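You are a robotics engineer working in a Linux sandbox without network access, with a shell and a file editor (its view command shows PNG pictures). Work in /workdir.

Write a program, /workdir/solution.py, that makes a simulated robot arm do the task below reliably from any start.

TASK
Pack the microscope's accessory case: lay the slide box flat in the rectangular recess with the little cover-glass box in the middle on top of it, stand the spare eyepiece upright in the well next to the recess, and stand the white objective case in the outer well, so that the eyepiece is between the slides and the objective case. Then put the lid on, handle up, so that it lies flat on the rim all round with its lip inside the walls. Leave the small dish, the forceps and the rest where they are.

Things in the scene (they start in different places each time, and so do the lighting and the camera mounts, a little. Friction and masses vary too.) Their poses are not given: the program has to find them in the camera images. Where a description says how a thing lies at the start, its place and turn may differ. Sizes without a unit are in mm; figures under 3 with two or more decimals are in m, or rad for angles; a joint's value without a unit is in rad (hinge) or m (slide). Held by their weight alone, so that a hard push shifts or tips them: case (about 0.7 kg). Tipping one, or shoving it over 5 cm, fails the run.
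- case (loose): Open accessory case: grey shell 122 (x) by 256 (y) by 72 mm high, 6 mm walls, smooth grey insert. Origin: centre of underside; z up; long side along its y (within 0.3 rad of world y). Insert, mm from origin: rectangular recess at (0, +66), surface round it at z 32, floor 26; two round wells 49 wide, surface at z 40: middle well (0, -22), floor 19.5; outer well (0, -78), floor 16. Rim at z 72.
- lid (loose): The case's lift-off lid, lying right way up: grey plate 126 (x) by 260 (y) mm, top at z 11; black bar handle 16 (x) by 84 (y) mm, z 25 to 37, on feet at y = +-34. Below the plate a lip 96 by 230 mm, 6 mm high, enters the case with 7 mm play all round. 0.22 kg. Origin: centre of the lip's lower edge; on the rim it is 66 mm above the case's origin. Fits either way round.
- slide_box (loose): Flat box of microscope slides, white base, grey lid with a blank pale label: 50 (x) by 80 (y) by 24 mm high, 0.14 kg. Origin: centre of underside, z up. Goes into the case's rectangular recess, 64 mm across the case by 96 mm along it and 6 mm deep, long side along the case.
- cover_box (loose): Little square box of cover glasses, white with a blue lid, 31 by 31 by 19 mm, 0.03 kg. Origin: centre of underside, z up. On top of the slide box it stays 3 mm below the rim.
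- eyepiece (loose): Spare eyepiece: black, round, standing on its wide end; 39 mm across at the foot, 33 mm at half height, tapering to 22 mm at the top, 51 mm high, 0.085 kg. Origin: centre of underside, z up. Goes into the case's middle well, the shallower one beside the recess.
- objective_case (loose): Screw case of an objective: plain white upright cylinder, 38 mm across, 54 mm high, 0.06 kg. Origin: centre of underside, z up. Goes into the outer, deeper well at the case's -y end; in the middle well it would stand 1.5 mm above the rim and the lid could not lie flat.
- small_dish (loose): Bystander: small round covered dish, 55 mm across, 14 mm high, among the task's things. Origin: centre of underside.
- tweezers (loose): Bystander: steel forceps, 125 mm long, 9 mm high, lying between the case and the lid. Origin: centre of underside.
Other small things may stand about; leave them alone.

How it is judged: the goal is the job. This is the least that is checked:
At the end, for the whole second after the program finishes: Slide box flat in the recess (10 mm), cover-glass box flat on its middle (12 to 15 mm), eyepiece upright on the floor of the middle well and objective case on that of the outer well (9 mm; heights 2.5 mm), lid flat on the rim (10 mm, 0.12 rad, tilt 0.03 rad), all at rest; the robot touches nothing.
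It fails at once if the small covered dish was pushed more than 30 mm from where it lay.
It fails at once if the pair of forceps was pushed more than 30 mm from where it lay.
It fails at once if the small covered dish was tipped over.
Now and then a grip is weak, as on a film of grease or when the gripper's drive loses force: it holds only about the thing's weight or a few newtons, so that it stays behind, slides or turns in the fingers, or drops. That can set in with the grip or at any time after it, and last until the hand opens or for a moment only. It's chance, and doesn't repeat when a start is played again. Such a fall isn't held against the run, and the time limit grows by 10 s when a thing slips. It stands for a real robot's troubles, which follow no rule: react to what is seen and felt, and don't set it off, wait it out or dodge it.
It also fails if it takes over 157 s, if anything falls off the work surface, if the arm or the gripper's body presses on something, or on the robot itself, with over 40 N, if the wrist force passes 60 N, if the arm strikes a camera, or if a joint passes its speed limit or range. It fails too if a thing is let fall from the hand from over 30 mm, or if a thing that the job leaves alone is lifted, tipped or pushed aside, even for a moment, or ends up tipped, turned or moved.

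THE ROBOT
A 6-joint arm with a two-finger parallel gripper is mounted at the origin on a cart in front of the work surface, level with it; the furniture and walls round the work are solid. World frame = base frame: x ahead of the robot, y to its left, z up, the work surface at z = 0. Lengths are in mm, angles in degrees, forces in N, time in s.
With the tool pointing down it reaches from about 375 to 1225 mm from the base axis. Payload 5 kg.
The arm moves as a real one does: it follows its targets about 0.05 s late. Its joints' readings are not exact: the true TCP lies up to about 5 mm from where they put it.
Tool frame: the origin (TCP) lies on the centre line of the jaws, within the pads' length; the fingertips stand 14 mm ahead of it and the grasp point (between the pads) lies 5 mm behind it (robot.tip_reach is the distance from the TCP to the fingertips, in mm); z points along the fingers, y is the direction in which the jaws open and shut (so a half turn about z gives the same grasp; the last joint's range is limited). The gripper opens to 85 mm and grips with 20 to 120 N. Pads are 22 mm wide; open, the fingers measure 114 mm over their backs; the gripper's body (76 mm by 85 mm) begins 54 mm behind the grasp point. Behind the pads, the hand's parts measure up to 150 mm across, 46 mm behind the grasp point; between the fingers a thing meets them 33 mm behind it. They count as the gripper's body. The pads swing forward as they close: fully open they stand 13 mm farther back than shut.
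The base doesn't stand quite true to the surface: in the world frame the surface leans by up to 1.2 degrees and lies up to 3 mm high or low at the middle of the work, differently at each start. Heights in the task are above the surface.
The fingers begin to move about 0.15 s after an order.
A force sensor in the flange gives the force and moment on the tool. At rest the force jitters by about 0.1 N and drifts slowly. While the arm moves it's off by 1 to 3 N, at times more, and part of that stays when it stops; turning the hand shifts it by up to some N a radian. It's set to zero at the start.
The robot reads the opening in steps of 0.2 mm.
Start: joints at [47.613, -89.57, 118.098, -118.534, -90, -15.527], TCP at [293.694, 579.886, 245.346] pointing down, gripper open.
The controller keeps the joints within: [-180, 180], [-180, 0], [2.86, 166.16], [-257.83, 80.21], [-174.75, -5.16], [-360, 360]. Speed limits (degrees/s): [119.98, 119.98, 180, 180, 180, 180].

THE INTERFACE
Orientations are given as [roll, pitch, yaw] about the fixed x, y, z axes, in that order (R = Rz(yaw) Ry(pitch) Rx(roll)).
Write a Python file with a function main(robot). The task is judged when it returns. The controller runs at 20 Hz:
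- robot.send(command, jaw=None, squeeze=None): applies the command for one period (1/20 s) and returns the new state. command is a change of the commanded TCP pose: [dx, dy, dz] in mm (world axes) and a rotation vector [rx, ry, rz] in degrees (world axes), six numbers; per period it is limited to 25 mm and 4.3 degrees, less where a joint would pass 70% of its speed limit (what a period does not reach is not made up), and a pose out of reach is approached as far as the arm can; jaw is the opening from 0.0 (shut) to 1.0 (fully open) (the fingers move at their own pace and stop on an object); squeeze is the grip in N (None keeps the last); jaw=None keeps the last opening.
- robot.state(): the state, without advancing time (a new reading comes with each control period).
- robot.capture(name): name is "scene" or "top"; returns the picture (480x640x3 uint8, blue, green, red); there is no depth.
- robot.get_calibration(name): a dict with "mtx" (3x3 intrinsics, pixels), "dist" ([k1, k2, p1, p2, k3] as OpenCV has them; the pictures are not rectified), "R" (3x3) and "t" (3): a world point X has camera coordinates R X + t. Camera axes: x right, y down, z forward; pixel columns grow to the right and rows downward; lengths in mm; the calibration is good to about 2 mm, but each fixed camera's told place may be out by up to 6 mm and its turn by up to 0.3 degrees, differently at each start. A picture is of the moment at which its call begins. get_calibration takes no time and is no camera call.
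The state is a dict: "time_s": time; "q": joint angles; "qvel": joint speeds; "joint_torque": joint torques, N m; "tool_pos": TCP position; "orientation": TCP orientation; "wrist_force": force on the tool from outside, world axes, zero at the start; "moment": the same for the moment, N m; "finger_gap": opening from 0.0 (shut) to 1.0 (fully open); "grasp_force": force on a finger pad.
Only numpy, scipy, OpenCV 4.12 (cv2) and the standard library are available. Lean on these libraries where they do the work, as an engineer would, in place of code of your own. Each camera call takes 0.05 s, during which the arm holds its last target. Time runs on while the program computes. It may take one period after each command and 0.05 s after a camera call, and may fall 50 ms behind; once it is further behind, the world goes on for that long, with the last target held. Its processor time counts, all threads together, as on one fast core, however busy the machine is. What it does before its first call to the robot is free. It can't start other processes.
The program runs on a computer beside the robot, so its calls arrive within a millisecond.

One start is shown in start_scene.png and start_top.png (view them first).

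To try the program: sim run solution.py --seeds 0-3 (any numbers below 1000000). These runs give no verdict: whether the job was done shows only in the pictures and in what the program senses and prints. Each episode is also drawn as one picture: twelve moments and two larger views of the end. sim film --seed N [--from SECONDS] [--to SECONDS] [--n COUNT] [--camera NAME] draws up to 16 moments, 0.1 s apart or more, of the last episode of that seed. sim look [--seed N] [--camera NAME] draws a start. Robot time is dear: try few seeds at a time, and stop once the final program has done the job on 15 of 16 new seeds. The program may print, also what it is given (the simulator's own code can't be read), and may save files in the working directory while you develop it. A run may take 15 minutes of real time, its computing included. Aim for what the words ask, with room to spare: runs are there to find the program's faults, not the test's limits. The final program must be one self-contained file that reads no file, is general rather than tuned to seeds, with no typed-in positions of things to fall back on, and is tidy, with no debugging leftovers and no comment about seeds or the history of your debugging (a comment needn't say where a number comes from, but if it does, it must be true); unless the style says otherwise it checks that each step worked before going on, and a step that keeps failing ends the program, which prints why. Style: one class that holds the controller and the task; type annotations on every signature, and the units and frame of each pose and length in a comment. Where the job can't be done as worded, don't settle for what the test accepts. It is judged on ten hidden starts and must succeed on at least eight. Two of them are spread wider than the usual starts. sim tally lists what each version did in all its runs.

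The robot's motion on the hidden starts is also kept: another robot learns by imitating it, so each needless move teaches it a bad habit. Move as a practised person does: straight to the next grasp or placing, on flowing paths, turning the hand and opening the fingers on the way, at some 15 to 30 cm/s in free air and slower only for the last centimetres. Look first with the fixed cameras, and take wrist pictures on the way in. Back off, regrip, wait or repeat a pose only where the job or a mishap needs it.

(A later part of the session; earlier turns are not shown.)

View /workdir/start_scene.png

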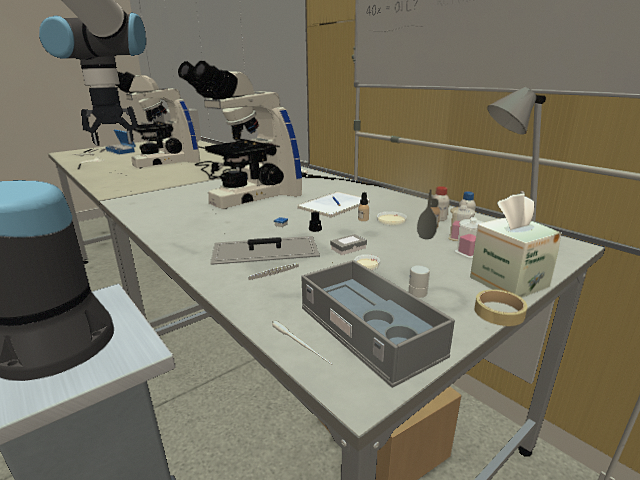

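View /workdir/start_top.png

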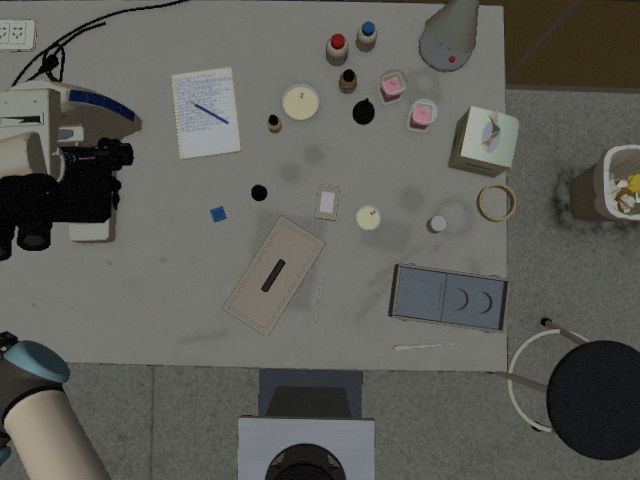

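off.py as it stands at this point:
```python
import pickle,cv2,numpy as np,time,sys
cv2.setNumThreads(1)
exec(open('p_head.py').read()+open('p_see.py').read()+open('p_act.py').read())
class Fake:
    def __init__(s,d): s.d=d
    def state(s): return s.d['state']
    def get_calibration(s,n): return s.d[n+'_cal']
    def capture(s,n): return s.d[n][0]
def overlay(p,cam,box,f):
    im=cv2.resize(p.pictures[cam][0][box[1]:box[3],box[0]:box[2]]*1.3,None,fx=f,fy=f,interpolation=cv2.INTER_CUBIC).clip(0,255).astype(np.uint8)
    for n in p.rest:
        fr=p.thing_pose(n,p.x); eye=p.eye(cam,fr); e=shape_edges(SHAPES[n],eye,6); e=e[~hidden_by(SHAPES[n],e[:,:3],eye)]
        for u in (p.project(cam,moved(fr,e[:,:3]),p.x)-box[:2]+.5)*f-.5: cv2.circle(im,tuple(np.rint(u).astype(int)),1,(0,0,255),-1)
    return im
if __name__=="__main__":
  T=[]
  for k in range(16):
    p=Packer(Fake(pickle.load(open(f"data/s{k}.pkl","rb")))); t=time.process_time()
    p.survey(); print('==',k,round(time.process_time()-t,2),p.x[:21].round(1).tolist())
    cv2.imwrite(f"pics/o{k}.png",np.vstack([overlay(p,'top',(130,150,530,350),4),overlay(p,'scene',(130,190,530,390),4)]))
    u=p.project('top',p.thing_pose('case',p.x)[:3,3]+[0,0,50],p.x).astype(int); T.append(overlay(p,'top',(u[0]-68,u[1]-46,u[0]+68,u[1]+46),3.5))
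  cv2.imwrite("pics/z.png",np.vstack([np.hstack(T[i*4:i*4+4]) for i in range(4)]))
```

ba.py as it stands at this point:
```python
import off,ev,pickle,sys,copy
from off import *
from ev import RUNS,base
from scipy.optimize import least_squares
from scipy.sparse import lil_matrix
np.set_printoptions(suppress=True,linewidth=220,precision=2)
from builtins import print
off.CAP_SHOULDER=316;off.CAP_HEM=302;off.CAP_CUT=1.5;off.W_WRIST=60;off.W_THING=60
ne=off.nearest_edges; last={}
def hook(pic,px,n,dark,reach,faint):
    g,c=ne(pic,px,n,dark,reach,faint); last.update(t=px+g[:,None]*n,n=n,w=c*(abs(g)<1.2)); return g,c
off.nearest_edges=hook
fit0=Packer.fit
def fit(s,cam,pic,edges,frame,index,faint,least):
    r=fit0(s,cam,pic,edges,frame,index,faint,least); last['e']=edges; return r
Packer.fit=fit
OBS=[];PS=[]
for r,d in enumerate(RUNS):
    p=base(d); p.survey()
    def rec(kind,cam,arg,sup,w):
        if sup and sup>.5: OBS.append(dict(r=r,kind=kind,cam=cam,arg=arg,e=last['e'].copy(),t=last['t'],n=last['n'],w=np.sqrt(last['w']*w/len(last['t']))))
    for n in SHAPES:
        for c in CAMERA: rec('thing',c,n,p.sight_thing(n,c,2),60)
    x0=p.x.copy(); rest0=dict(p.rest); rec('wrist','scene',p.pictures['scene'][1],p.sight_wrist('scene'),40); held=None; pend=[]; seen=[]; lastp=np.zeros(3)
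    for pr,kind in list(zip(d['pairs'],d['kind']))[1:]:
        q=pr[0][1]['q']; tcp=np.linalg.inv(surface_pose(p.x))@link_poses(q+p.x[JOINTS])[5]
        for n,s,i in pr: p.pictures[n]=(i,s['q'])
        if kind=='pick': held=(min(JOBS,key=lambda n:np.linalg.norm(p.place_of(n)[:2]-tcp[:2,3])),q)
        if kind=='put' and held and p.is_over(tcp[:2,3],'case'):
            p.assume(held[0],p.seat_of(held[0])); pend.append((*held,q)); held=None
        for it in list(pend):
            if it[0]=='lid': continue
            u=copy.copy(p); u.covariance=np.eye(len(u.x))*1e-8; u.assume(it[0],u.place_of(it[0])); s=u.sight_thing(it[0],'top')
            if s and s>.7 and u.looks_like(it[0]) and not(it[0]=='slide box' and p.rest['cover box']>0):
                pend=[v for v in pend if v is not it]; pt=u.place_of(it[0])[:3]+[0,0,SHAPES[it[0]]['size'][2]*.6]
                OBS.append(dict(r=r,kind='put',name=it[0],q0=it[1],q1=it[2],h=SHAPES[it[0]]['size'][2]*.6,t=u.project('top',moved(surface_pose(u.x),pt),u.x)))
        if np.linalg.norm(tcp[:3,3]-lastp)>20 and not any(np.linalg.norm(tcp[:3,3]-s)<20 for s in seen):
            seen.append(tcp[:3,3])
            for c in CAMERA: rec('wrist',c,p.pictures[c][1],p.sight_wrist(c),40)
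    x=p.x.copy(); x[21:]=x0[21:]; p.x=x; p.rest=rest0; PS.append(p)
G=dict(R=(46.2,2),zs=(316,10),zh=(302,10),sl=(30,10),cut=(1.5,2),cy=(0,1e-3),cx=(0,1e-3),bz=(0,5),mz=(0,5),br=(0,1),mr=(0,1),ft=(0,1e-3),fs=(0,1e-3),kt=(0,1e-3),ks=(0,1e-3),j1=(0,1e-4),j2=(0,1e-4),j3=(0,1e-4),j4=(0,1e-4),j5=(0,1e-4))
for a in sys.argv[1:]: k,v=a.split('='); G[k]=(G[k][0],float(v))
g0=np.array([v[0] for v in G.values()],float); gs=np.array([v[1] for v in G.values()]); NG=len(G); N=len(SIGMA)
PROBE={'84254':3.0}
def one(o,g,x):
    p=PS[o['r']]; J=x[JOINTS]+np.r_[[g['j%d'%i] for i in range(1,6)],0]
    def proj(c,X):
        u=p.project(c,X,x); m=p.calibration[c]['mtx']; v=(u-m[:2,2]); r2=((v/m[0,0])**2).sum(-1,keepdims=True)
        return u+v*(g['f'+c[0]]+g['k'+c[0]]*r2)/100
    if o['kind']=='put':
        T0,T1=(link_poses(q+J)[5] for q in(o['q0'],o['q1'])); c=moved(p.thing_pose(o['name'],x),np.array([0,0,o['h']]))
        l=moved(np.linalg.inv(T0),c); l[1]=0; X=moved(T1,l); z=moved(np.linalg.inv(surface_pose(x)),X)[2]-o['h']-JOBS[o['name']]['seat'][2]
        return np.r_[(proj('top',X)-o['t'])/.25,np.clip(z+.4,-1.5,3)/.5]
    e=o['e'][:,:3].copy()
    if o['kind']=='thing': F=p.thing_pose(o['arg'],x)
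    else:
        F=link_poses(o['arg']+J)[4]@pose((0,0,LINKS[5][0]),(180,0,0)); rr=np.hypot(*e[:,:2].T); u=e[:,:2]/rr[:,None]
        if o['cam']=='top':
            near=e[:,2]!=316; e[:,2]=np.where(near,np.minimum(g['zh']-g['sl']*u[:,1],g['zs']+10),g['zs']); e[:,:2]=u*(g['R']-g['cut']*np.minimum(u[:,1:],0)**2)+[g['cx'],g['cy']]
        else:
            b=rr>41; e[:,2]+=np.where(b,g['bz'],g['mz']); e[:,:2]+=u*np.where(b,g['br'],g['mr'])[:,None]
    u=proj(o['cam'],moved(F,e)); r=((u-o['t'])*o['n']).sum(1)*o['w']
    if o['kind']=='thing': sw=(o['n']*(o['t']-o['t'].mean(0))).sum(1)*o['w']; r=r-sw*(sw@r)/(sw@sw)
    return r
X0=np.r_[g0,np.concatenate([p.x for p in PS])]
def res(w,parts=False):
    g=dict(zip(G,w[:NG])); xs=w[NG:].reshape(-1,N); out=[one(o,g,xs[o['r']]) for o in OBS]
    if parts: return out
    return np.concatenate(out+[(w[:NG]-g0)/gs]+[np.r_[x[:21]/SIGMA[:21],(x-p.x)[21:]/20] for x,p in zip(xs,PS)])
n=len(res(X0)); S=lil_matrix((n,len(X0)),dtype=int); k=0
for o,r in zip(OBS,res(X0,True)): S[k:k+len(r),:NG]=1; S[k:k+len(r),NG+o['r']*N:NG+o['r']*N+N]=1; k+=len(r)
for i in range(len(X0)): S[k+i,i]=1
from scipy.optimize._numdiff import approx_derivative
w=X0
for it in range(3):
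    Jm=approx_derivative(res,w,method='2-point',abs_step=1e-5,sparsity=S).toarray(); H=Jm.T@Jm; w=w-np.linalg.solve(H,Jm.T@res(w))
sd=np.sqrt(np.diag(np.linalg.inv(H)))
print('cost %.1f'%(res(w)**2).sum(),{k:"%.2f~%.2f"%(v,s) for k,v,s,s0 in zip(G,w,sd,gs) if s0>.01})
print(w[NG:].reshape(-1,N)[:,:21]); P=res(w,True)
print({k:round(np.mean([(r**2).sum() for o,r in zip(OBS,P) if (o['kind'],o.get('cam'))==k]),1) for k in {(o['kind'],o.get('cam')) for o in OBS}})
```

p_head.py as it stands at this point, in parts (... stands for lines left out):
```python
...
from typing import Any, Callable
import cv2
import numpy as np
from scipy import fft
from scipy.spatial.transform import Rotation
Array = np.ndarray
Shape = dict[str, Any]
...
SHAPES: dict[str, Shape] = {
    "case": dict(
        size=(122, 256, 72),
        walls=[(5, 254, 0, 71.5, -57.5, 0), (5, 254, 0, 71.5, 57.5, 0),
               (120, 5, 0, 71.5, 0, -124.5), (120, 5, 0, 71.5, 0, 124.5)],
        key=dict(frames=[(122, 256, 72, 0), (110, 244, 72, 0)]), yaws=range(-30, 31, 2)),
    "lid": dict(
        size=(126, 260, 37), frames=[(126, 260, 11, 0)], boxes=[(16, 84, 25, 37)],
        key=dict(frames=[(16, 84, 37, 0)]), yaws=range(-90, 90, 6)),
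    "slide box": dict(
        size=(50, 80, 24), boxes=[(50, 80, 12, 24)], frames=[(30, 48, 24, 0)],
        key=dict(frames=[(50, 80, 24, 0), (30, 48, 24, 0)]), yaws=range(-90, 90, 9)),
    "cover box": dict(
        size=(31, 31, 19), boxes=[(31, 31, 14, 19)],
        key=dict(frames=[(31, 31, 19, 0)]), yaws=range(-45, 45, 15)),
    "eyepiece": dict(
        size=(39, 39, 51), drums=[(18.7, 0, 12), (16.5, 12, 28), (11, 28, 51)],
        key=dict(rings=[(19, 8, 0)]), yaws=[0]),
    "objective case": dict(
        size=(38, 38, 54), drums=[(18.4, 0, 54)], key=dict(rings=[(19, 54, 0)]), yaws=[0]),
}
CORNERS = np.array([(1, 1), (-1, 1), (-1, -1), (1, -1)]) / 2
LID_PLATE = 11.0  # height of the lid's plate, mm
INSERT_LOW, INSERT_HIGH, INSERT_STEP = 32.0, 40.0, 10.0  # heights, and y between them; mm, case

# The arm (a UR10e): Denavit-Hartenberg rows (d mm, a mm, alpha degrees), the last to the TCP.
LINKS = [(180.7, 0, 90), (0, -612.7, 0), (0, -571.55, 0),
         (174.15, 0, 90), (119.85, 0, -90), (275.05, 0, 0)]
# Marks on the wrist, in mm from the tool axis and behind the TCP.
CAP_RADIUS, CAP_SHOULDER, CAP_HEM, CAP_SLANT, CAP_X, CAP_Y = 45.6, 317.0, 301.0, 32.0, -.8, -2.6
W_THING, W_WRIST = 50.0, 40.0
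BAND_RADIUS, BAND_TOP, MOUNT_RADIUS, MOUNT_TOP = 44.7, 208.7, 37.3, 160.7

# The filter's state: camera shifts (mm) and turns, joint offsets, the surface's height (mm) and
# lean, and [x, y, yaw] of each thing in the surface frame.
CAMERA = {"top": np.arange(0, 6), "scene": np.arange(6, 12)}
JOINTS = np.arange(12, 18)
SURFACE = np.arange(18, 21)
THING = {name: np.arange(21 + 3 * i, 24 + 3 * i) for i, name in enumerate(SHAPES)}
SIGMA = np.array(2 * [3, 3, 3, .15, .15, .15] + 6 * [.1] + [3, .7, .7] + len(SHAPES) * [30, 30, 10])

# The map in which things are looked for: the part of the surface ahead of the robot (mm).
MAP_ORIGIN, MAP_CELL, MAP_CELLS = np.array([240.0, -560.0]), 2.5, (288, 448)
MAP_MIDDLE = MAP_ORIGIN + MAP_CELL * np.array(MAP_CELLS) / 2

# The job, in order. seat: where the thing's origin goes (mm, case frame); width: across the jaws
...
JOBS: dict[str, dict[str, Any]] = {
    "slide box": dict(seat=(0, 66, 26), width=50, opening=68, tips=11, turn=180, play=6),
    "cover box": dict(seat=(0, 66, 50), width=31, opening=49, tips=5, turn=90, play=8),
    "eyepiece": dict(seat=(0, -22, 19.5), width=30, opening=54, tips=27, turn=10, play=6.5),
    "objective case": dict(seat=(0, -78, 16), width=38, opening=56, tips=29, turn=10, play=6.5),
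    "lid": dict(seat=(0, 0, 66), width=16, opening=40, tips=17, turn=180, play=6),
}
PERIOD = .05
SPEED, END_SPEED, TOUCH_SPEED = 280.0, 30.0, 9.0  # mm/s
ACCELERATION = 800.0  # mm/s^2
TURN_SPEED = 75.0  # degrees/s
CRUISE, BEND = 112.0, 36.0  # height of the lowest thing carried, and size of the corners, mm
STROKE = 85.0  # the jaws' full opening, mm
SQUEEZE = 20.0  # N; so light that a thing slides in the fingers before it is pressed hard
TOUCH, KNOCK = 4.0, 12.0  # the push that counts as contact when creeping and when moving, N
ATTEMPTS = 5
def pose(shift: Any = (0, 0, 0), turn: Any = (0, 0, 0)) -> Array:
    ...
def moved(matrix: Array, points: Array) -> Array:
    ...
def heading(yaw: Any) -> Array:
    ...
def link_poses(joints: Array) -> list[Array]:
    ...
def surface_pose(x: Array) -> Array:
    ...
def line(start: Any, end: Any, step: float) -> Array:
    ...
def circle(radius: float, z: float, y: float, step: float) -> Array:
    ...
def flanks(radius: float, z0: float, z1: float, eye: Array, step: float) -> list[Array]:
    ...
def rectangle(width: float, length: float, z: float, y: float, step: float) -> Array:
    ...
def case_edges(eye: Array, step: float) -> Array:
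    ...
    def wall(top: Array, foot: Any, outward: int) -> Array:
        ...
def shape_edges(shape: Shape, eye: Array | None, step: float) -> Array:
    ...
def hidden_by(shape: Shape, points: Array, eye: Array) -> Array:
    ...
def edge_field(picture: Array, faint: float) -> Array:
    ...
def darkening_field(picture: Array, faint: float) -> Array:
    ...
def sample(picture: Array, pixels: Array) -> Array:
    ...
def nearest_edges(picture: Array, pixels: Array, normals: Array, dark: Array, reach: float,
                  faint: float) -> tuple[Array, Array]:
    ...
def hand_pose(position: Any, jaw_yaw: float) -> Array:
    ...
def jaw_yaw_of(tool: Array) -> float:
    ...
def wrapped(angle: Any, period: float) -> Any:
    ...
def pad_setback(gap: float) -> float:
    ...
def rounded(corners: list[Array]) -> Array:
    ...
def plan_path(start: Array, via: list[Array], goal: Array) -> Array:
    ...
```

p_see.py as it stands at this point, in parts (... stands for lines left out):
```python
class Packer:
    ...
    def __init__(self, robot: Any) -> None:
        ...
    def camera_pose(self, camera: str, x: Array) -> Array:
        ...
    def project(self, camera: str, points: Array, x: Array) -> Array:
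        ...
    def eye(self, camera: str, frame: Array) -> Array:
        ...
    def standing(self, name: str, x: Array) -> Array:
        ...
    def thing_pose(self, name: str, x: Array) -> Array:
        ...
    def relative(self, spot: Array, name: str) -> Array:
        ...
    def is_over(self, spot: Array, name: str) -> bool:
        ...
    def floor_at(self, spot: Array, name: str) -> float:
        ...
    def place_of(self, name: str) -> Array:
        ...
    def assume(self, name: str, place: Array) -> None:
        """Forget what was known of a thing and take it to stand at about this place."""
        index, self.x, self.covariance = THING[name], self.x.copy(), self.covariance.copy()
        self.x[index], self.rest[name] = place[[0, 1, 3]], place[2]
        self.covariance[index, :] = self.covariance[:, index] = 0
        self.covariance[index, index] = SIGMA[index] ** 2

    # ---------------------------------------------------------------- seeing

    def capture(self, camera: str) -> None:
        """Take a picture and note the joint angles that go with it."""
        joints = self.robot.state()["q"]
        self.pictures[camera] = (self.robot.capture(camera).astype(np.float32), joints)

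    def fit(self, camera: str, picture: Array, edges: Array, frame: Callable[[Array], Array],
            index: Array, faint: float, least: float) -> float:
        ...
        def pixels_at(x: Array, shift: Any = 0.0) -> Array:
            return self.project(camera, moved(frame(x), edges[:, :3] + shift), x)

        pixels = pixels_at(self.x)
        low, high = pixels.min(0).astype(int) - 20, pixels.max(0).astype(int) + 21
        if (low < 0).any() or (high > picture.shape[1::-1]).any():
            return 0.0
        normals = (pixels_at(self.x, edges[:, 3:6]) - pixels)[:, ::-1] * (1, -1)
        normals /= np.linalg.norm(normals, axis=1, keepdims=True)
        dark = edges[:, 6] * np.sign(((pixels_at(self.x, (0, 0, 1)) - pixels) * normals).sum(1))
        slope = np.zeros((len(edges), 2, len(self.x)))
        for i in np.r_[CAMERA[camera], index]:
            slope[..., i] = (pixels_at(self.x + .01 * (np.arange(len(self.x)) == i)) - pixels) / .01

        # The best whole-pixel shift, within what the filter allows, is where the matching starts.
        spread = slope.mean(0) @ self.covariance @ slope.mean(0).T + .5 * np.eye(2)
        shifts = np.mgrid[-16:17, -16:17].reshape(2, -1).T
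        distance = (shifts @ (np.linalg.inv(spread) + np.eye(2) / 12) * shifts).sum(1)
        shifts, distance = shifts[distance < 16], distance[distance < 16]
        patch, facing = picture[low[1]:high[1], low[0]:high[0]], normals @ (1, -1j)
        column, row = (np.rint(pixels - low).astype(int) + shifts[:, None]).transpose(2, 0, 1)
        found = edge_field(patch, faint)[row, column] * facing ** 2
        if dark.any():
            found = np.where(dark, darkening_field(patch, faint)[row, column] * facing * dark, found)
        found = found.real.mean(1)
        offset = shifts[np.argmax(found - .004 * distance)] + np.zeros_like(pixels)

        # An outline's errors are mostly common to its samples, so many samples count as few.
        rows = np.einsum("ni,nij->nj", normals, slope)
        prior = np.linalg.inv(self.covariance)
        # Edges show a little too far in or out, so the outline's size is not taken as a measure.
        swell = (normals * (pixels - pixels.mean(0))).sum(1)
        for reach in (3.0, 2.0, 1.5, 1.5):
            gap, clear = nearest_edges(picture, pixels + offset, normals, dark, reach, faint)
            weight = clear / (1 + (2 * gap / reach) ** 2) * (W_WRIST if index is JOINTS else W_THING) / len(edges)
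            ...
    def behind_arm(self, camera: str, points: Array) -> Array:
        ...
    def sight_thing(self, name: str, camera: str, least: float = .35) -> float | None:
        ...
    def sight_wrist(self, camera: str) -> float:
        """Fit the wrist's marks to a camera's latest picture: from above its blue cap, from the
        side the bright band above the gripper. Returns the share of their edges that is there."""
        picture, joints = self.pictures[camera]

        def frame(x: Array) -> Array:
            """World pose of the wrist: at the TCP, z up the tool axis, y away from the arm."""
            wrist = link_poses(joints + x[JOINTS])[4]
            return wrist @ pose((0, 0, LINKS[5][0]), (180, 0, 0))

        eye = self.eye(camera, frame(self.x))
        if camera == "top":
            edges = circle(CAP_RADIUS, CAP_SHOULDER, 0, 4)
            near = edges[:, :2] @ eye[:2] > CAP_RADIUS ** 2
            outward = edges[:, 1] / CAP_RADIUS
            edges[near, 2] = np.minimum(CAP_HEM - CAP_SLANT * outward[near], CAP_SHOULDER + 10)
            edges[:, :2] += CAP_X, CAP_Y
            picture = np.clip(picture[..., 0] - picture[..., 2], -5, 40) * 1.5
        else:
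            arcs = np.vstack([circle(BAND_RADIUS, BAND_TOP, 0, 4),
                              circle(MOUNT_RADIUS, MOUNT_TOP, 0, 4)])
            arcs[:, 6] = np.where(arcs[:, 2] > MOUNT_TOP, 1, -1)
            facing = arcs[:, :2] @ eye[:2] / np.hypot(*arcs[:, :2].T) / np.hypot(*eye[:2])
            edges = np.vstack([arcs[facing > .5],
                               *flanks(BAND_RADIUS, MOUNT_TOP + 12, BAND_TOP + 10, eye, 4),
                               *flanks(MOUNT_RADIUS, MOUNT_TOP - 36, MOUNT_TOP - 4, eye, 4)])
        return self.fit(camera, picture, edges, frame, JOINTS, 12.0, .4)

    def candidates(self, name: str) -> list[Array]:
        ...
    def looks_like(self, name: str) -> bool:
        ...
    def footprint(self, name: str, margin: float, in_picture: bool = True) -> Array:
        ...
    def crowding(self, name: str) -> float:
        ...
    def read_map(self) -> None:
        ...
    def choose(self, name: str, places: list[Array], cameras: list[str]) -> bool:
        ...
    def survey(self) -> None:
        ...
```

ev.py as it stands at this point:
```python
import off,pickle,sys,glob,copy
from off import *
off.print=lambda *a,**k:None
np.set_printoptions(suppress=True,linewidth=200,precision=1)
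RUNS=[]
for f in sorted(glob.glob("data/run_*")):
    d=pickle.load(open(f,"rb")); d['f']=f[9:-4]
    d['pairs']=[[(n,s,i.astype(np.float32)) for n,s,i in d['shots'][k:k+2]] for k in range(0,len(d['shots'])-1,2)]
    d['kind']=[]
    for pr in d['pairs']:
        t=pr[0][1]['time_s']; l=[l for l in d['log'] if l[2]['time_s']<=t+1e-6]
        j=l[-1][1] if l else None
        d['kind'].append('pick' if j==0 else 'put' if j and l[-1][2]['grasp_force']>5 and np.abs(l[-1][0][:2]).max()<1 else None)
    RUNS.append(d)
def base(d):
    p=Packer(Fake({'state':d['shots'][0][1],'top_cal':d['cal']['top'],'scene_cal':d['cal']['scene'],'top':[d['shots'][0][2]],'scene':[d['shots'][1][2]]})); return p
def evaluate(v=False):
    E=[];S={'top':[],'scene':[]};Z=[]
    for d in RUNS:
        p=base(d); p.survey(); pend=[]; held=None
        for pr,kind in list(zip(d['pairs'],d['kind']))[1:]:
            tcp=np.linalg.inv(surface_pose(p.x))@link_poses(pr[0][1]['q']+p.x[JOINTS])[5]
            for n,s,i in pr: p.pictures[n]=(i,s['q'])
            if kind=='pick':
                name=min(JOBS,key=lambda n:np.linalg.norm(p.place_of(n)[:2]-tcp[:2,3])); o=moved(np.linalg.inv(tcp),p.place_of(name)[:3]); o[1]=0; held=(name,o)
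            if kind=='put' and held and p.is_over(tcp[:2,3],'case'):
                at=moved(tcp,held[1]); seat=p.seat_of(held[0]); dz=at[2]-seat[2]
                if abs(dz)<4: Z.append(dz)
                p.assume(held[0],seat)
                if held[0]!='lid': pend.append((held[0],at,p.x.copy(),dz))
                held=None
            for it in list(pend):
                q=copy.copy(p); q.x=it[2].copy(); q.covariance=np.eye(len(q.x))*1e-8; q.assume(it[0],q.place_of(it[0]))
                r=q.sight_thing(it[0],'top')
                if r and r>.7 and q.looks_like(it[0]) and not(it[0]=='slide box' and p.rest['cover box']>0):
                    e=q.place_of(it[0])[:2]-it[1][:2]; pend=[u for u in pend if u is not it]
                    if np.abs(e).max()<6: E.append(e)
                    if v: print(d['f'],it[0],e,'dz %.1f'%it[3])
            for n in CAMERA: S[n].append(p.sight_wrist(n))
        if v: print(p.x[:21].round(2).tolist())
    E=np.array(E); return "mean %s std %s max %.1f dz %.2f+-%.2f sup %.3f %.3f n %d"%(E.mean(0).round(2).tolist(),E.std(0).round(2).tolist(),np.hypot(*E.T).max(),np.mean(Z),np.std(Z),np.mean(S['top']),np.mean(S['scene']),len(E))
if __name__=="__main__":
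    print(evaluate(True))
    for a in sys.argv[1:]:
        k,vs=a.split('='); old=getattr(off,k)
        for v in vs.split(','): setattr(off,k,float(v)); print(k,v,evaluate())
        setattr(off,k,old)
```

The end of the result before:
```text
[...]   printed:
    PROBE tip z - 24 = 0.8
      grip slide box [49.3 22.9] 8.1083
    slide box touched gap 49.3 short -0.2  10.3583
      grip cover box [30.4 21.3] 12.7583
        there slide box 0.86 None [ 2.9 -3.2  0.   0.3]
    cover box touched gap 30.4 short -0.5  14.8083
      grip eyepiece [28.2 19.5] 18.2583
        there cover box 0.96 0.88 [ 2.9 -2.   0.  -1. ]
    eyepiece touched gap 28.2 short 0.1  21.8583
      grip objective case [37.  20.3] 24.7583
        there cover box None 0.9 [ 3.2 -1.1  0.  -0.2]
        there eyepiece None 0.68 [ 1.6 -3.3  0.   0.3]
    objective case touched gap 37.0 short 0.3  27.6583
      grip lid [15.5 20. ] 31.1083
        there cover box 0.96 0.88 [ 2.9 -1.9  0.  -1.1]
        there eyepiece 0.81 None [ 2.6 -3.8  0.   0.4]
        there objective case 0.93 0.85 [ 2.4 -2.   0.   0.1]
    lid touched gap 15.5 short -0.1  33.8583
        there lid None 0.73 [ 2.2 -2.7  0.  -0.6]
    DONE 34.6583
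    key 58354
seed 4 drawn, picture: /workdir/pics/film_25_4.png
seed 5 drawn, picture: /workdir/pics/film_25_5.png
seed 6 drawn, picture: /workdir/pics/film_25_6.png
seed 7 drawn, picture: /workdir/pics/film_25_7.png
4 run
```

```bash
cd /workdir; sed -i 's/^off.CAP_SHOULDER=316.*/off.CAP_SHOULDER=316;off.W_WRIST=60;off.W_THING=60/; s/rr=np.hypot(\*e\[:,:2\].T); u=/e[:,:2]-=np.array([off.CAP_X,off.CAP_Y])*(o["cam"]=="top"); rr=np.hypot(*e[:,:2].T); u=/; s/cy=(0,1e-3),cx=(0,1e-3)/cy=(-2,3),cx=(0,2)/; s/cut=(1.5,2)/cut=(0,1e-3)/' ba.py; cat >> ba.py <<'E'
print([(RUNS[o['r']]['f'][:2],o['name'][:3],(r*[.58,.58,.5]).round(1).tolist()) for o,r in zip(OBS,P) if o['kind']=='put'])
E
export OMP_NUM_THREADS=1; (python3 ba.py > b1 &  python3 ba.py cut=2 > b2 & python3 ba.py ft=1 fs=1 kt=2 ks=2 >b3 & python3 ba.py j1=.3 j2=.3 j3=.3 j4=.3 j5=.3 > b4; wait); cat b1; head -1 b2 b3 b4; python3 ev.py
```

```text
cost 1608.0 {'R': '45.40~0.05', 'zs': '318.50~0.91', 'zh': '298.52~1.15', 'sl': '33.94~1.14', 'cy': '-3.44~0.27', 'cx': '-0.62~0.23', 'bz': '-0.34~0.70', 'mz': '-0.24~0.71', 'br': '0.05~0.08', 'mr': '0.09~0.08'}
[[ 3.75 -1.53 -3.86  0.11  0.12 -0.05 -3.53 -1.66 -1.28 -0.22  0.06  0.11  0.1  -0.02 -0.06  0.01  0.06 -0.   -3.48 -0.04  0.95]
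 [ 3.84 -1.19 -3.24  0.05 -0.27  0.26  1.23 -0.3  -1.45 -0.05 -0.05 -0.03  0.11 -0.02 -0.12 -0.14  0.08 -0.   -1.14  0.91 -0.43]
 [-0.57 -1.07 -1.19  0.01 -0.03  0.16  0.78  4.44 -0.87 -0.14  0.15  0.19  0.17 -0.07 -0.12 -0.08 -0.02 -0.    1.33  0.4   0.64]
 [-1.5   0.47 -0.47 -0.03 -0.15  0.11  1.24  0.92 -2.8   0.08  0.05  0.31  0.11 -0.01 -0.1  -0.07  0.12 -0.   -3.36  0.32 -1.  ]
 [ 0.96  3.79  0.32 -0.05  0.02 -0.07  1.37 -2.02 -1.32 -0.26  0.18  0.1   0.06 -0.   -0.05  0.01 -0.13  0.   -3.07  0.87 -0.03]
 [ 2.25 -0.36 -6.07  0.   -0.09 -0.18 -0.38  2.73 -0.53  0.18  0.21  0.19  0.07 -0.03 -0.14 -0.11  0.08 -0.   -1.64  0.95  0.14]
 [ 2.97  4.43  0.65  0.02 -0.1  -0.07 -2.04  3.43  3.12 -0.14  0.03 -0.14 -0.01  0.02 -0.07  0.   -0.02 -0.    0.26  0.79 -0.07]
 [ 2.72 -2.1  -4.98  0.06  0.08 -0.17  1.29  2.94  1.49  0.11  0.13  0.16  0.02 -0.06 -0.   -0.05  0.01  0.    0.29 -0.14  0.77]]
{('thing', 'scene'): np.float64(7.4), ('wrist', 'scene'): np.float64(4.1), ('thing', 'top'): np.float64(7.3), ('put', None): np.float64(5.3), ('wrist', 'top'): np.float64(3.1)}
[('52', 'sli', [1.0, 1.7, 0.7]), ('58', 'sli', [-1.2, 1.9, 0.3]), ('58', 'cov', [-0.4, 1.4, 0.6]), ('58', 'eye', [-1.5, 0.4, 0.3]), ('58', 'obj', [-0.3, 1.0, 0.2]), ('61', 'sli', [-1.0, -0.1, -0.1]), ('61', 'cov', [1.5, -0.1, -0.2]), ('61', 'eye', [-0.5, 0.1, 0.6]), ('61', 'obj', [-0.1, 0.5, -1.5]), ('63', 'sli', [1.6, 0.9, 0.1]), ('63', 'cov', [-1.0, 0.3, 0.2]), ('63', 'obj', [-0.8, 0.5, 0.2]), ('68', 'sli', [-0.4, 0.1, 0.3]), ('68', 'cov', [-1.4, -0.1, -0.0]), ('68', 'eye', [0.4, 1.1, -0.2]), ('68', 'obj', [0.9, 0.6, -0.2]), ('74', 'sli', [-2.4, 0.7, 0.1]), ('74', 'cov', [-0.3, 0.5, 0.2]), ('74', 'eye', [1.4, 0.4, 0.2]), ('74', 'obj', [-0.8, 0.7, 0.1]), ('84', 'sli', [0.5, -0.2, 0.3]), ('84', 'cov', [-0.4, -0.8, -0.3]), ('84', 'eye', [-0.3, 0.1, 0.5]), ('84', 'obj', [-0.6, -0.2, -0.8]), ('90', 'cov', [-0.7, 0.2, 0.2]), ('90', 'eye', [0.5, 0.5, 0.1]), ('90', 'obj', [0.2, 0.3, -0.1])]
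==> b2 <==
cost 1587.3 {'R': '45.79~0.09', 'zs': '317.80~0.91', 'zh': '300.60~1.20', 'sl': '33.57~1.29', 'cut': '1.02~0.21', 'cy': '-3.83~0.28', 'cx': '-0.59~0.23', 'bz': '-0.41~0.70', 'mz': '-0.31~0.71', 'br': '0.05~0.08', 'mr': '0.09~0.08'}

==> b3 <==
cost 1576.4 {'R': '45.43~0.05', 'zs': '318.75~1.00', 'zh': '300.18~1.20', 'sl': '33.20~1.22', 'cy': '-3.42~0.28', 'cx': '-0.51~0.23', 'bz': '0.94~0.78', 'mz': '1.05~0.79', 'br': '0.06~0.08', 'mr': '0.10~0.08', 'ft': '-0.50~0.11', 'fs': '-0.13~0.11', 'kt': '2.11~0.52', 'ks': '0.20~0.14'}

==> b4 <==
cost 1581.5 {'R': '45.39~0.05', 'zs': '318.42~0.94', 'zh': '298.18~1.17', 'sl': '34.16~1.15', 'cy': '-2.97~0.35', 'cx': '-0.65~0.34', 'bz': '-0.87~0.74', 'mz': '-0.82~0.75', 'br': '0.09~0.08', 'mr': '0.12~0.08', 'j1': '0.16~0.05', 'j2': '-0.04~0.05', 'j3': '-0.07~0.05', 'j4': '-0.22~0.09', 'j5': '0.08~0.07'}
52136 slide box [3.5 1. ] dz 1.9
[3.19, -3.75, -2.64, 0.01, 0.17, -0.05, -3.81, -2.11, -1.2, -0.19, 0.08, 0.09, 0.11, -0.05, -0.04, -0.06, 0.09, 0.0, -1.7, -0.02, 0.73]
58354 slide box [ 2.5 -3.1] dz 0.3
58354 cover box [ 1.9 -1.8] dz 0.6
58354 eyepiece [ 2.2 -3.6] dz 1.1
58354 objective case [ 2. -2.] dz 1.1
[1.05, -3.35, -2.39, -0.07, -0.11, 0.2, -0.01, 0.56, -1.32, -0.0, -0.0, -0.05, 0.1, -0.03, -0.04, -0.09, 0.01, 0.0, -0.52, 1.01, -0.64]
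61314 slide box [-0.  -1.5] dz 0.3
61314 cover box [0.7 1.8] dz 0.0
61314 eyepiece [ 0.4 -0.1] dz 0.7
61314 objective case [ 1.  -0.4] dz -3.3
[0.08, -2.17, -1.07, -0.04, -0.07, 0.17, 0.47, 4.77, -0.43, -0.1, 0.15, 0.15, 0.17, -0.08, -0.07, -0.08, 0.01, 0.0, 1.69, 0.43, 0.47]
63691 slide box [2.4 1.4] dz 0.2
63691 cover box [ 1.3 -0.8] dz 0.2
63691 objective case [ 1.7 -1. ] dz 0.2
[-1.52, 0.31, -0.44, -0.01, -0.15, 0.08, 0.86, 1.04, -2.17, 0.13, 0.08, 0.28, 0.1, -0.05, -0.07, -0.06, 0.01, 0.0, -2.59, 0.41, -1.07]
68321 slide box [-0.2 -1.4] dz 0.2
68321 cover box [-0.2 -2.5] dz -0.3
68321 eyepiece [ 2.3 -1. ] dz -0.8
68321 objective case [ 1.3 -0.2] dz -0.7
[0.08, 2.63, 0.53, -0.09, 0.07, -0.03, 1.66, -1.02, -0.21, -0.16, 0.17, 0.04, 0.05, -0.02, -0.04, -0.01, 0.01, 0.0, -1.94, 0.91, -0.19]
74103 slide box [ 2.  -3.5] dz -0.6
74103 cover box [ 1.1 -1.1] dz 0.7
74103 eyepiece [1.1 0.6] dz 0.5
74103 objective case [ 1.  -1.7] dz 0.4
[1.56, -1.6, -4.56, -0.07, -0.06, -0.22, -1.53, 3.29, -0.0, 0.19, 0.23, 0.17, 0.06, -0.04, -0.04, -0.08, 0.01, 0.0, -1.68, 0.97, -0.05]
84254 slide box [0.4 0.8] dz 0.1
84254 cover box [-0.9 -1.3] dz -0.5
84254 eyepiece [ 0.1 -1.5] dz -0.2
84254 objective case [-0.3 -1.6] dz -2.0
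[0.5, 1.85, -0.56, -0.1, 0.05, -0.08, -1.91, 3.04, 2.85, -0.11, 0.05, -0.17, -0.03, -0.02, -0.08, -0.06, 0.07, 0.0, 1.49, 0.77, 0.01]
90346 cover box [ 0.6 -0.1] dz 0.7
90346 eyepiece [1.  0.9] dz 0.9
90346 objective case [0.8 0.4] dz 0.9
[2.54, -2.99, -4.67, 0.03, 0.08, -0.15, 1.08, 3.34, 2.02, 0.15, 0.13, 0.12, 0.02, -0.05, 0.03, -0.05, 0.02, 0.0, 0.73, -0.13, 0.45]
mean [1.1, -0.87] std [1.01, 1.41] max 4.3 dz 0.05+-0.96 sup 0.735 0.725 n 27
```

```bash
cd /workdir; python3 - <<'E'
s=open('p_head.py').read()
s=s.replace("45.6, 317.0, 301.0, 32.0, -.8, -2.6","45.4, 318.5, 298.5, 34.0, -.6, -3.4").replace("208.7, 37.3, 160.7","208.4, 37.4, 160.5")
s=s.replace('''THING = {name: np.arange(21 + 3 * i, 24 + 3 * i)''','''MARKS = np.arange(21, 23)
THING = {name: np.arange(23 + 3 * i, 26 + 3 * i)''').replace("[3, .7, .7] + len","[3, .7, .7] + [1.5, 1.5]\n                 + len")
s=s.replace("W_THING, W_WRIST =","Q_PUT = .8\nW_THING, W_WRIST =")
open('p_head.py','w').write(s)
s=open('p_see.py').read()
s=s.replace("pose((0, 0, LINKS[5][0]), (180, 0, 0))","pose((*x[MARKS], LINKS[5][0]), (180, 0, 0))").replace("frame, JOINTS, 12.0","frame, np.r_[JOINTS, MARKS], 12.0").replace("W_WRIST if index is JOINTS","W_WRIST if index[0] == 12")
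s=s.replace('''    # ---------------------------------------------------------------- seeing
''','''    def follow_hand(self, name: str, picked: Array, released: Array, floor: float,
                    doubt: float) -> None:
        """Move a thing in the filter as the hand did between two sets of joint angles, onto a
        floor this high (mm), give or take `doubt` mm. Seeing it there then shows the arm's error."""
        def arrival(x: Array) -> Array:
            start, end = (np.linalg.inv(surface_pose(x)) @ link_poses(joints + x[JOINTS])[5]
                          for joints in (picked, released))
            along_pads = (x[THING[name]][:2] - start[:2, 3]) @ start[:2, 0]
            return np.r_[end[:2, 3] + along_pads * end[:2, 0], wrapped(jaw_yaw_of(end), 180)]

        index, place = THING[name], arrival(self.x)
        change = np.eye(len(self.x))
        change[index] = 0
        for i in np.r_[JOINTS, SURFACE, index]:
            change[index, i] = (arrival(self.x + .01 * np.eye(len(self.x))[i]) - place) / .01
        self.x[index], self.rest[name] = place, floor
        self.covariance = change @ self.covariance @ change.T
        self.covariance[index, index] += np.array([doubt, doubt, 2 * doubt]) ** 2

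    # ---------------------------------------------------------------- seeing
''')
open('p_see.py','w').write(s)
s=open('ev.py').read()
s=s.replace("held=(name,o)","held=(name,o,pr[0][1]['q'])")
s=s.replace("""            if kind=='pick':
""","""            if kind=='pick':
                for n in CAMERA: S[n].append(p.sight_wrist(n))
                chk=True
""").replace("                p.assume(held[0],seat)\n","                at=moved(tcp,hold(p,held)); p.follow_hand(held[0],held[2],pr[0][1]['q'],seat[2],off.Q_PUT); p.packed.append(held[0])\n")
s=s.replace("            for n in CAMERA: S[n].append(p.sight_wrist(n))\n        if v","""            if kind=='pick':
                for n in p.on_view():
                    for c in CAMERA: p.sight_thing(n,c,.5)
            else:
                for n in CAMERA: S[n].append(p.sight_wrist(n))
        if v""")
s=s.replace("def evaluate","""def hold(p,h):
    T=np.linalg.inv(surface_pose(p.x))@link_poses(h[2]+p.x[JOINTS])[5]; o=moved(np.linalg.inv(T),p.place_of(h[0])[:3]); o[1]=0; return o
def evaluate""").replace("p.x[:21].round","p.x[:23].round").replace("E.append(e)","E.append(e); W.append(it[0][0] in 'eo')").replace("E=[];","E=[];W=[];").replace('E=np.array(E); return "','E=np.array(E); return "wells rms %.2f max %.1f "%(np.sqrt((E[W]**2).sum(1).mean()),np.hypot(*E[W].T).max())+"')
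open('ev.py','w').write(s)
E
OMP_NUM_THREADS=1 python3 ev.py Q_PUT=.4,1.5,30 W_WRIST=20,80 W_THING=25,100 CAP_Y=-2.4,-4.4 CAP_X=-1.6
```

```text
[2.48, -3.5, -2.73, 0.03, 0.23, -0.04, -2.78, -1.51, -0.98, -0.16, 0.06, 0.07, 0.09, -0.08, -0.02, -0.04, 0.13, 0.0, -1.73, -0.02, 0.67, -0.21, -0.99]
58354 cover box [ 2.2 -1.4] dz 0.7
58354 eyepiece [ 2.2 -3.2] dz 0.6
58354 objective case [ 2.1 -1.3] dz 0.6
[1.81, -1.48, -1.95, 0.0, -0.17, 0.22, -0.19, 0.29, -1.2, -0.02, -0.0, -0.03, 0.12, 0.0, -0.12, -0.09, 0.06, 0.0, -0.6, 0.94, -0.5, 0.08, 0.75]
61314 cover box [-1.2  3.1] dz 0.1
61314 eyepiece [ 0.5 -1.1] dz -0.3
61314 objective case [ 0.9 -0.8] dz -3.8
[-1.02, -1.66, -1.51, -0.02, -0.02, 0.14, 1.03, 4.85, -0.72, -0.1, 0.13, 0.15, 0.14, -0.09, -0.1, -0.08, 0.03, 0.0, 1.89, 0.49, 0.54, -0.66, -0.1]
63691 cover box [ 2.3 -0.2] dz 0.2
63691 objective case [ 1.8 -0.7] dz 0.2
[-2.18, 1.03, 0.21, -0.0, -0.11, 0.09, 0.95, 1.04, -2.32, 0.12, 0.07, 0.3, 0.1, -0.03, -0.11, -0.06, 0.08, 0.0, -2.64, 0.41, -1.03, -0.0, 0.35]
68321 cover box [ 0.1 -2. ] dz -0.3
68321 eyepiece [1.7 0.6] dz -0.7
68321 objective case [0.6 1.1] dz -0.9
[-0.32, 3.1, 0.09, -0.06, 0.07, -0.07, 2.33, -1.03, -0.43, -0.18, 0.14, 0.04, 0.01, -0.01, -0.04, 0.01, -0.04, -0.0, -2.52, 0.94, -0.12, -1.06, -0.35]
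74103 cover box [ 1.4 -0.5] dz 0.8
74103 eyepiece [0.8 0.9] dz 0.6
74103 objective case [ 1.3 -1.6] dz 0.3
[1.24, -0.12, -4.0, -0.01, -0.05, -0.24, -1.6, 3.52, -0.14, 0.18, 0.23, 0.18, 0.06, -0.0, -0.08, -0.06, 0.05, 0.0, -2.15, 1.0, 0.03, -0.25, 0.31]
84254 cover box [-0.9 -1.4] dz -0.4
84254 eyepiece [ 0.1 -0.1] dz -0.1
84254 objective case [-0.2 -0.7] dz -2.3
[0.93, 3.1, -0.83, -0.01, 0.01, -0.09, -0.87, 3.44, 2.62, -0.12, -0.0, -0.18, -0.06, -0.03, -0.04, 0.0, 0.05, -0.0, 0.51, 0.82, 0.07, -0.97, -0.89]
90346 cover box [ 0.5 -0.3] dz 0.7
90346 eyepiece [1.  0.7] dz 0.5
90346 objective case [0.4 0.3] dz 0.1
[2.6, -1.82, -4.15, 0.06, 0.08, -0.17, 1.09, 3.48, 2.32, 0.15, 0.12, 0.13, 0.01, -0.01, -0.02, -0.04, -0.0, 0.0, 0.77, -0.05, 0.65, -0.14, 0.64]
wells rms 1.77 max 3.9 mean [0.89, -0.43] std [0.99, 1.31] max 3.9 dz -0.11+-1.04 sup 0.742 0.730 n 20
Q_PUT .4 wells rms 1.78 max 3.9 mean [0.88, -0.38] std [0.98, 1.35] max 3.9 dz -0.09+-1.04 sup 0.741 0.730 n 20
Q_PUT 1.5 wells rms 1.87 max 4.2 mean [0.95, -0.44] std [1.05, 1.32] max 4.2 dz -0.13+-1.05 sup 0.742 0.730 n 20
Q_PUT 30 wells rms 1.93 max 4.2 mean [0.95, -0.43] std [1.09, 1.3] max 4.2 dz -0.13+-1.05 sup 0.743 0.730 n 20
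W_WRIST 20 wells rms 1.80 max 3.9 mean [0.92, -0.43] std [0.94, 1.3] max 3.9 dz -0.12+-1.01 sup 0.739 0.724 n 20
W_WRIST 80 wells rms 1.76 max 3.9 mean [0.85, -0.44] std [1.0, 1.34] max 3.9 dz -0.12+-1.07 sup 0.745 0.734 n 20
W_THING 25 wells rms 1.86 max 4.2 mean [0.89, -0.46] std [1.07, 1.33] max 4.2 dz -0.12+-1.07 sup 0.743 0.730 n 20
W_THING 100 wells rms 1.78 max 3.8 mean [0.94, -0.38] std [1.0, 1.3] max 3.8 dz -0.12+-1.03 sup 0.741 0.728 n 20
CAP_Y -2.4 wells rms 1.82 max 4.0 mean [0.98, -0.28] std [1.01, 1.36] max 4.0 dz -0.11+-1.03 sup 0.743 0.727 n 20
CAP_Y -4.4 wells rms 1.78 max 4.0 mean [0.8, -0.58] std [0.98, 1.32] max 4.0 dz -0.12+-1.06 sup 0.740 0.729 n 20
CAP_X -1.6 wells rms 1.76 max 3.8 mean [0.93, -0.18] std [1.1, 1.34] max 4.0 dz -0.07+-0.90 sup 0.741 0.727 n 20
```

```bash
cd /workdir; cat > dbg.py <<'E'
import ev,off,builtins
from off import *
s0=Packer.sight_thing
def st(p,n,c,l=.35):
    a=p.place_of(n); r=s0(p,n,c,l)
    if p.rest[n]>0 and r: builtins.print('   ',n,c,round(r,2),a,(p.place_of(n)-a),np.sqrt(p.covariance.diagonal()[THING[n]]))
    return r
Packer.sight_thing=st
ev.RUNS[:]=ev.RUNS[1:2]; builtins.print(ev.evaluate(True))
E
python3 dbg.py; sed -n '/^def evaluate/,$p' ev.py
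```

```text
    slide box top 0.49 [ 487.7 -179.9   26.    80.4] [12.1 -4.9  0.   1.2] [0.8 0.6 1.8]
    slide box top 0.37 [ 488.7 -179.9   26.    80.5] [0. 0. 0. 0.] [1.6 1.3 1.6]
    slide box top 0.56 [ 487.7 -179.9   26.    80.4] [-13.8  -1.3   0.    0. ] [0.6 0.7 1.7]
    cover box top 0.97 [ 489.  -179.9   50.    80.4] [ 2.3 -1.4  0.  -1. ] [0.5 0.5 2.1]
58354 cover box [ 2.2 -1.4] dz 0.7
    cover box top 0.93 [ 489.2 -180.    50.    80.4] [ 1.7 -1.   0.  -0.3] [1.1 1.  1.3]
    cover box scene 0.88 [ 490.9 -181.    50.    80.1] [0.1 0.  0.  0. ] [1.  1.  1.2]
    slide box top 0.56 [ 487.7 -179.9   26.    80.4] [-13.7  -1.2   0.    0.1] [0.6 0.7 1.8]
    cover box scene 0.89 [ 491.1 -180.9   50.    80.2] [ 0.  0.  0. -0.] [1.  0.9 1.1]
    eyepiece scene 0.67 [ 474.2 -266.7   19.5   80.4] [ 1.5 -1.2  0.   0. ] [1.2 1.1 1.6]
    slide box top 0.58 [ 487.7 -179.9   26.    80.4] [-13.7  -1.1   0.   -0.1] [0.6 0.7 1.6]
    slide box top 0.56 [ 487.7 -179.9   26.    80.4] [-13.7  -1.2   0.    0.1] [0.6 0.7 1.7]
    eyepiece top 0.81 [ 474.1 -266.7   19.5   80.4] [ 2.2 -3.2  0.   0. ] [ 0.5  0.6 10. ]
58354 eyepiece [ 2.2 -3.2] dz 0.6
    objective case top 0.93 [ 464.7 -321.7   16.    80.4] [ 2.1 -1.3  0.   0. ] [ 0.5  0.5 10. ]
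58354 objective case [ 2.1 -1.3] dz 0.6
    cover box top 0.95 [ 491.  -180.7   50.    80.1] [ 0.  -0.2  0.  -0.2] [0.9 0.9 1. ]
    cover box scene 0.89 [ 491.  -180.8   50.    79.9] [-0.  0.  0.  0.] [0.9 0.9 1. ]
    eyepiece top 0.79 [ 475.8 -268.    19.5   80.4] [-0.  -0.4  0.   0. ] [0.9 0.9 1.6]
    objective case top 0.91 [ 464.7 -322.    16.    80.4] [ 1.6 -0.6  0.   0. ] [1.  0.9 1.6]
    objective case scene 0.86 [ 466.3 -322.6   16.    80.4] [ 0.2 -0.1  0.  -0. ] [1.  0.9 1.6]
    slide box top 0.52 [ 487.7 -179.9   26.    80.4] [ 8.4 32.8  0.  -0.4] [1.2 0.6 1.3]
    slide box top 0.42 [ 487.7 -179.9   26.    80.4] [-15.7  20.3   0.    1. ] [1.3 1.  1.6]
[1.81, -1.48, -1.95, 0.0, -0.17, 0.22, -0.19, 0.29, -1.2, -0.02, -0.0, -0.03, 0.12, 0.0, -0.12, -0.09, 0.06, 0.0, -0.6, 0.94, -0.5, 0.08, 0.75]
wells rms 3.25 max 3.9 mean [2.17, -1.95] std [0.08, 0.89] max 3.9 dz 0.58+-0.16 sup 0.790 0.757 n 3
def evaluate(v=False):
    E=[];W=[];S={'top':[],'scene':[]};Z=[]
    for d in RUNS:
        p=base(d); p.survey(); pend=[]; held=None
        for pr,kind in list(zip(d['pairs'],d['kind']))[1:]:
            tcp=np.linalg.inv(surface_pose(p.x))@link_poses(pr[0][1]['q']+p.x[JOINTS])[5]
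            for n,s,i in pr: p.pictures[n]=(i,s['q'])
            if kind=='pick':
                for n in CAMERA: S[n].append(p.sight_wrist(n))
                chk=True
                name=min(JOBS,key=lambda n:np.linalg.norm(p.place_of(n)[:2]-tcp[:2,3])); o=moved(np.linalg.inv(tcp),p.place_of(name)[:3]); o[1]=0; held=(name,o,pr[0][1]['q'])
            if kind=='put' and held and p.is_over(tcp[:2,3],'case'):
                at=moved(tcp,held[1]); seat=p.seat_of(held[0]); dz=at[2]-seat[2]
                if abs(dz)<4: Z.append(dz)
                at=moved(tcp,hold(p,held)); p.follow_hand(held[0],held[2],pr[0][1]['q'],seat[2],off.Q_PUT); p.packed.append(held[0])
                if held[0]!='lid': pend.append((held[0],at,p.x.copy(),dz))
                held=None
            for it in list(pend):
                q=copy.copy(p); q.x=it[2].copy(); q.covariance=np.eye(len(q.x))*1e-8; q.assume(it[0],q.place_of(it[0]))
                r=q.sight_thing(it[0],'top')
                if r and r>.7 and q.looks_like(it[0]) and not(it[0]=='slide box' and p.rest['cover box']>0):
                    e=q.place_of(it[0])[:2]-it[1][:2]; pend=[u for u in pend if u is not it]
                    if np.abs(e).max()<6: E.append(e); W.append(it[0][0] in 'eo')
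                    if v: print(d['f'],it[0],e,'dz %.1f'%it[3])
            if kind=='pick':
                for n in p.on_view():
                    for c in CAMERA: p.sight_thing(n,c,.5)
            else:
                for n in CAMERA: S[n].append(p.sight_wrist(n))
        if v: print(p.x[:23].round(2).tolist())
    E=np.array(E); return "wells rms %.2f max %.1f "%(np.sqrt((E[W]**2).sum(1).mean()),np.hypot(*E[W].T).max())+"mean %s std %s max %.1f dz %.2f+-%.2f sup %.3f %.3f n %d"%(E.mean(0).round(2).tolist(),E.std(0).round(2).tolist(),np.hypot(*E.T).max(),np.mean(Z),np.std(Z),np.mean(S['top']),np.mean(S['scene']),len(E))
if __name__=="__main__":
    print(evaluate(True))
    for a in sys.argv[1:]:
        k,vs=a.split('='); old=getattr(off,k)
        for v in vs.split(','): setattr(off,k,float(v)); print(k,v,evaluate())
        setattr(off,k,old)
```

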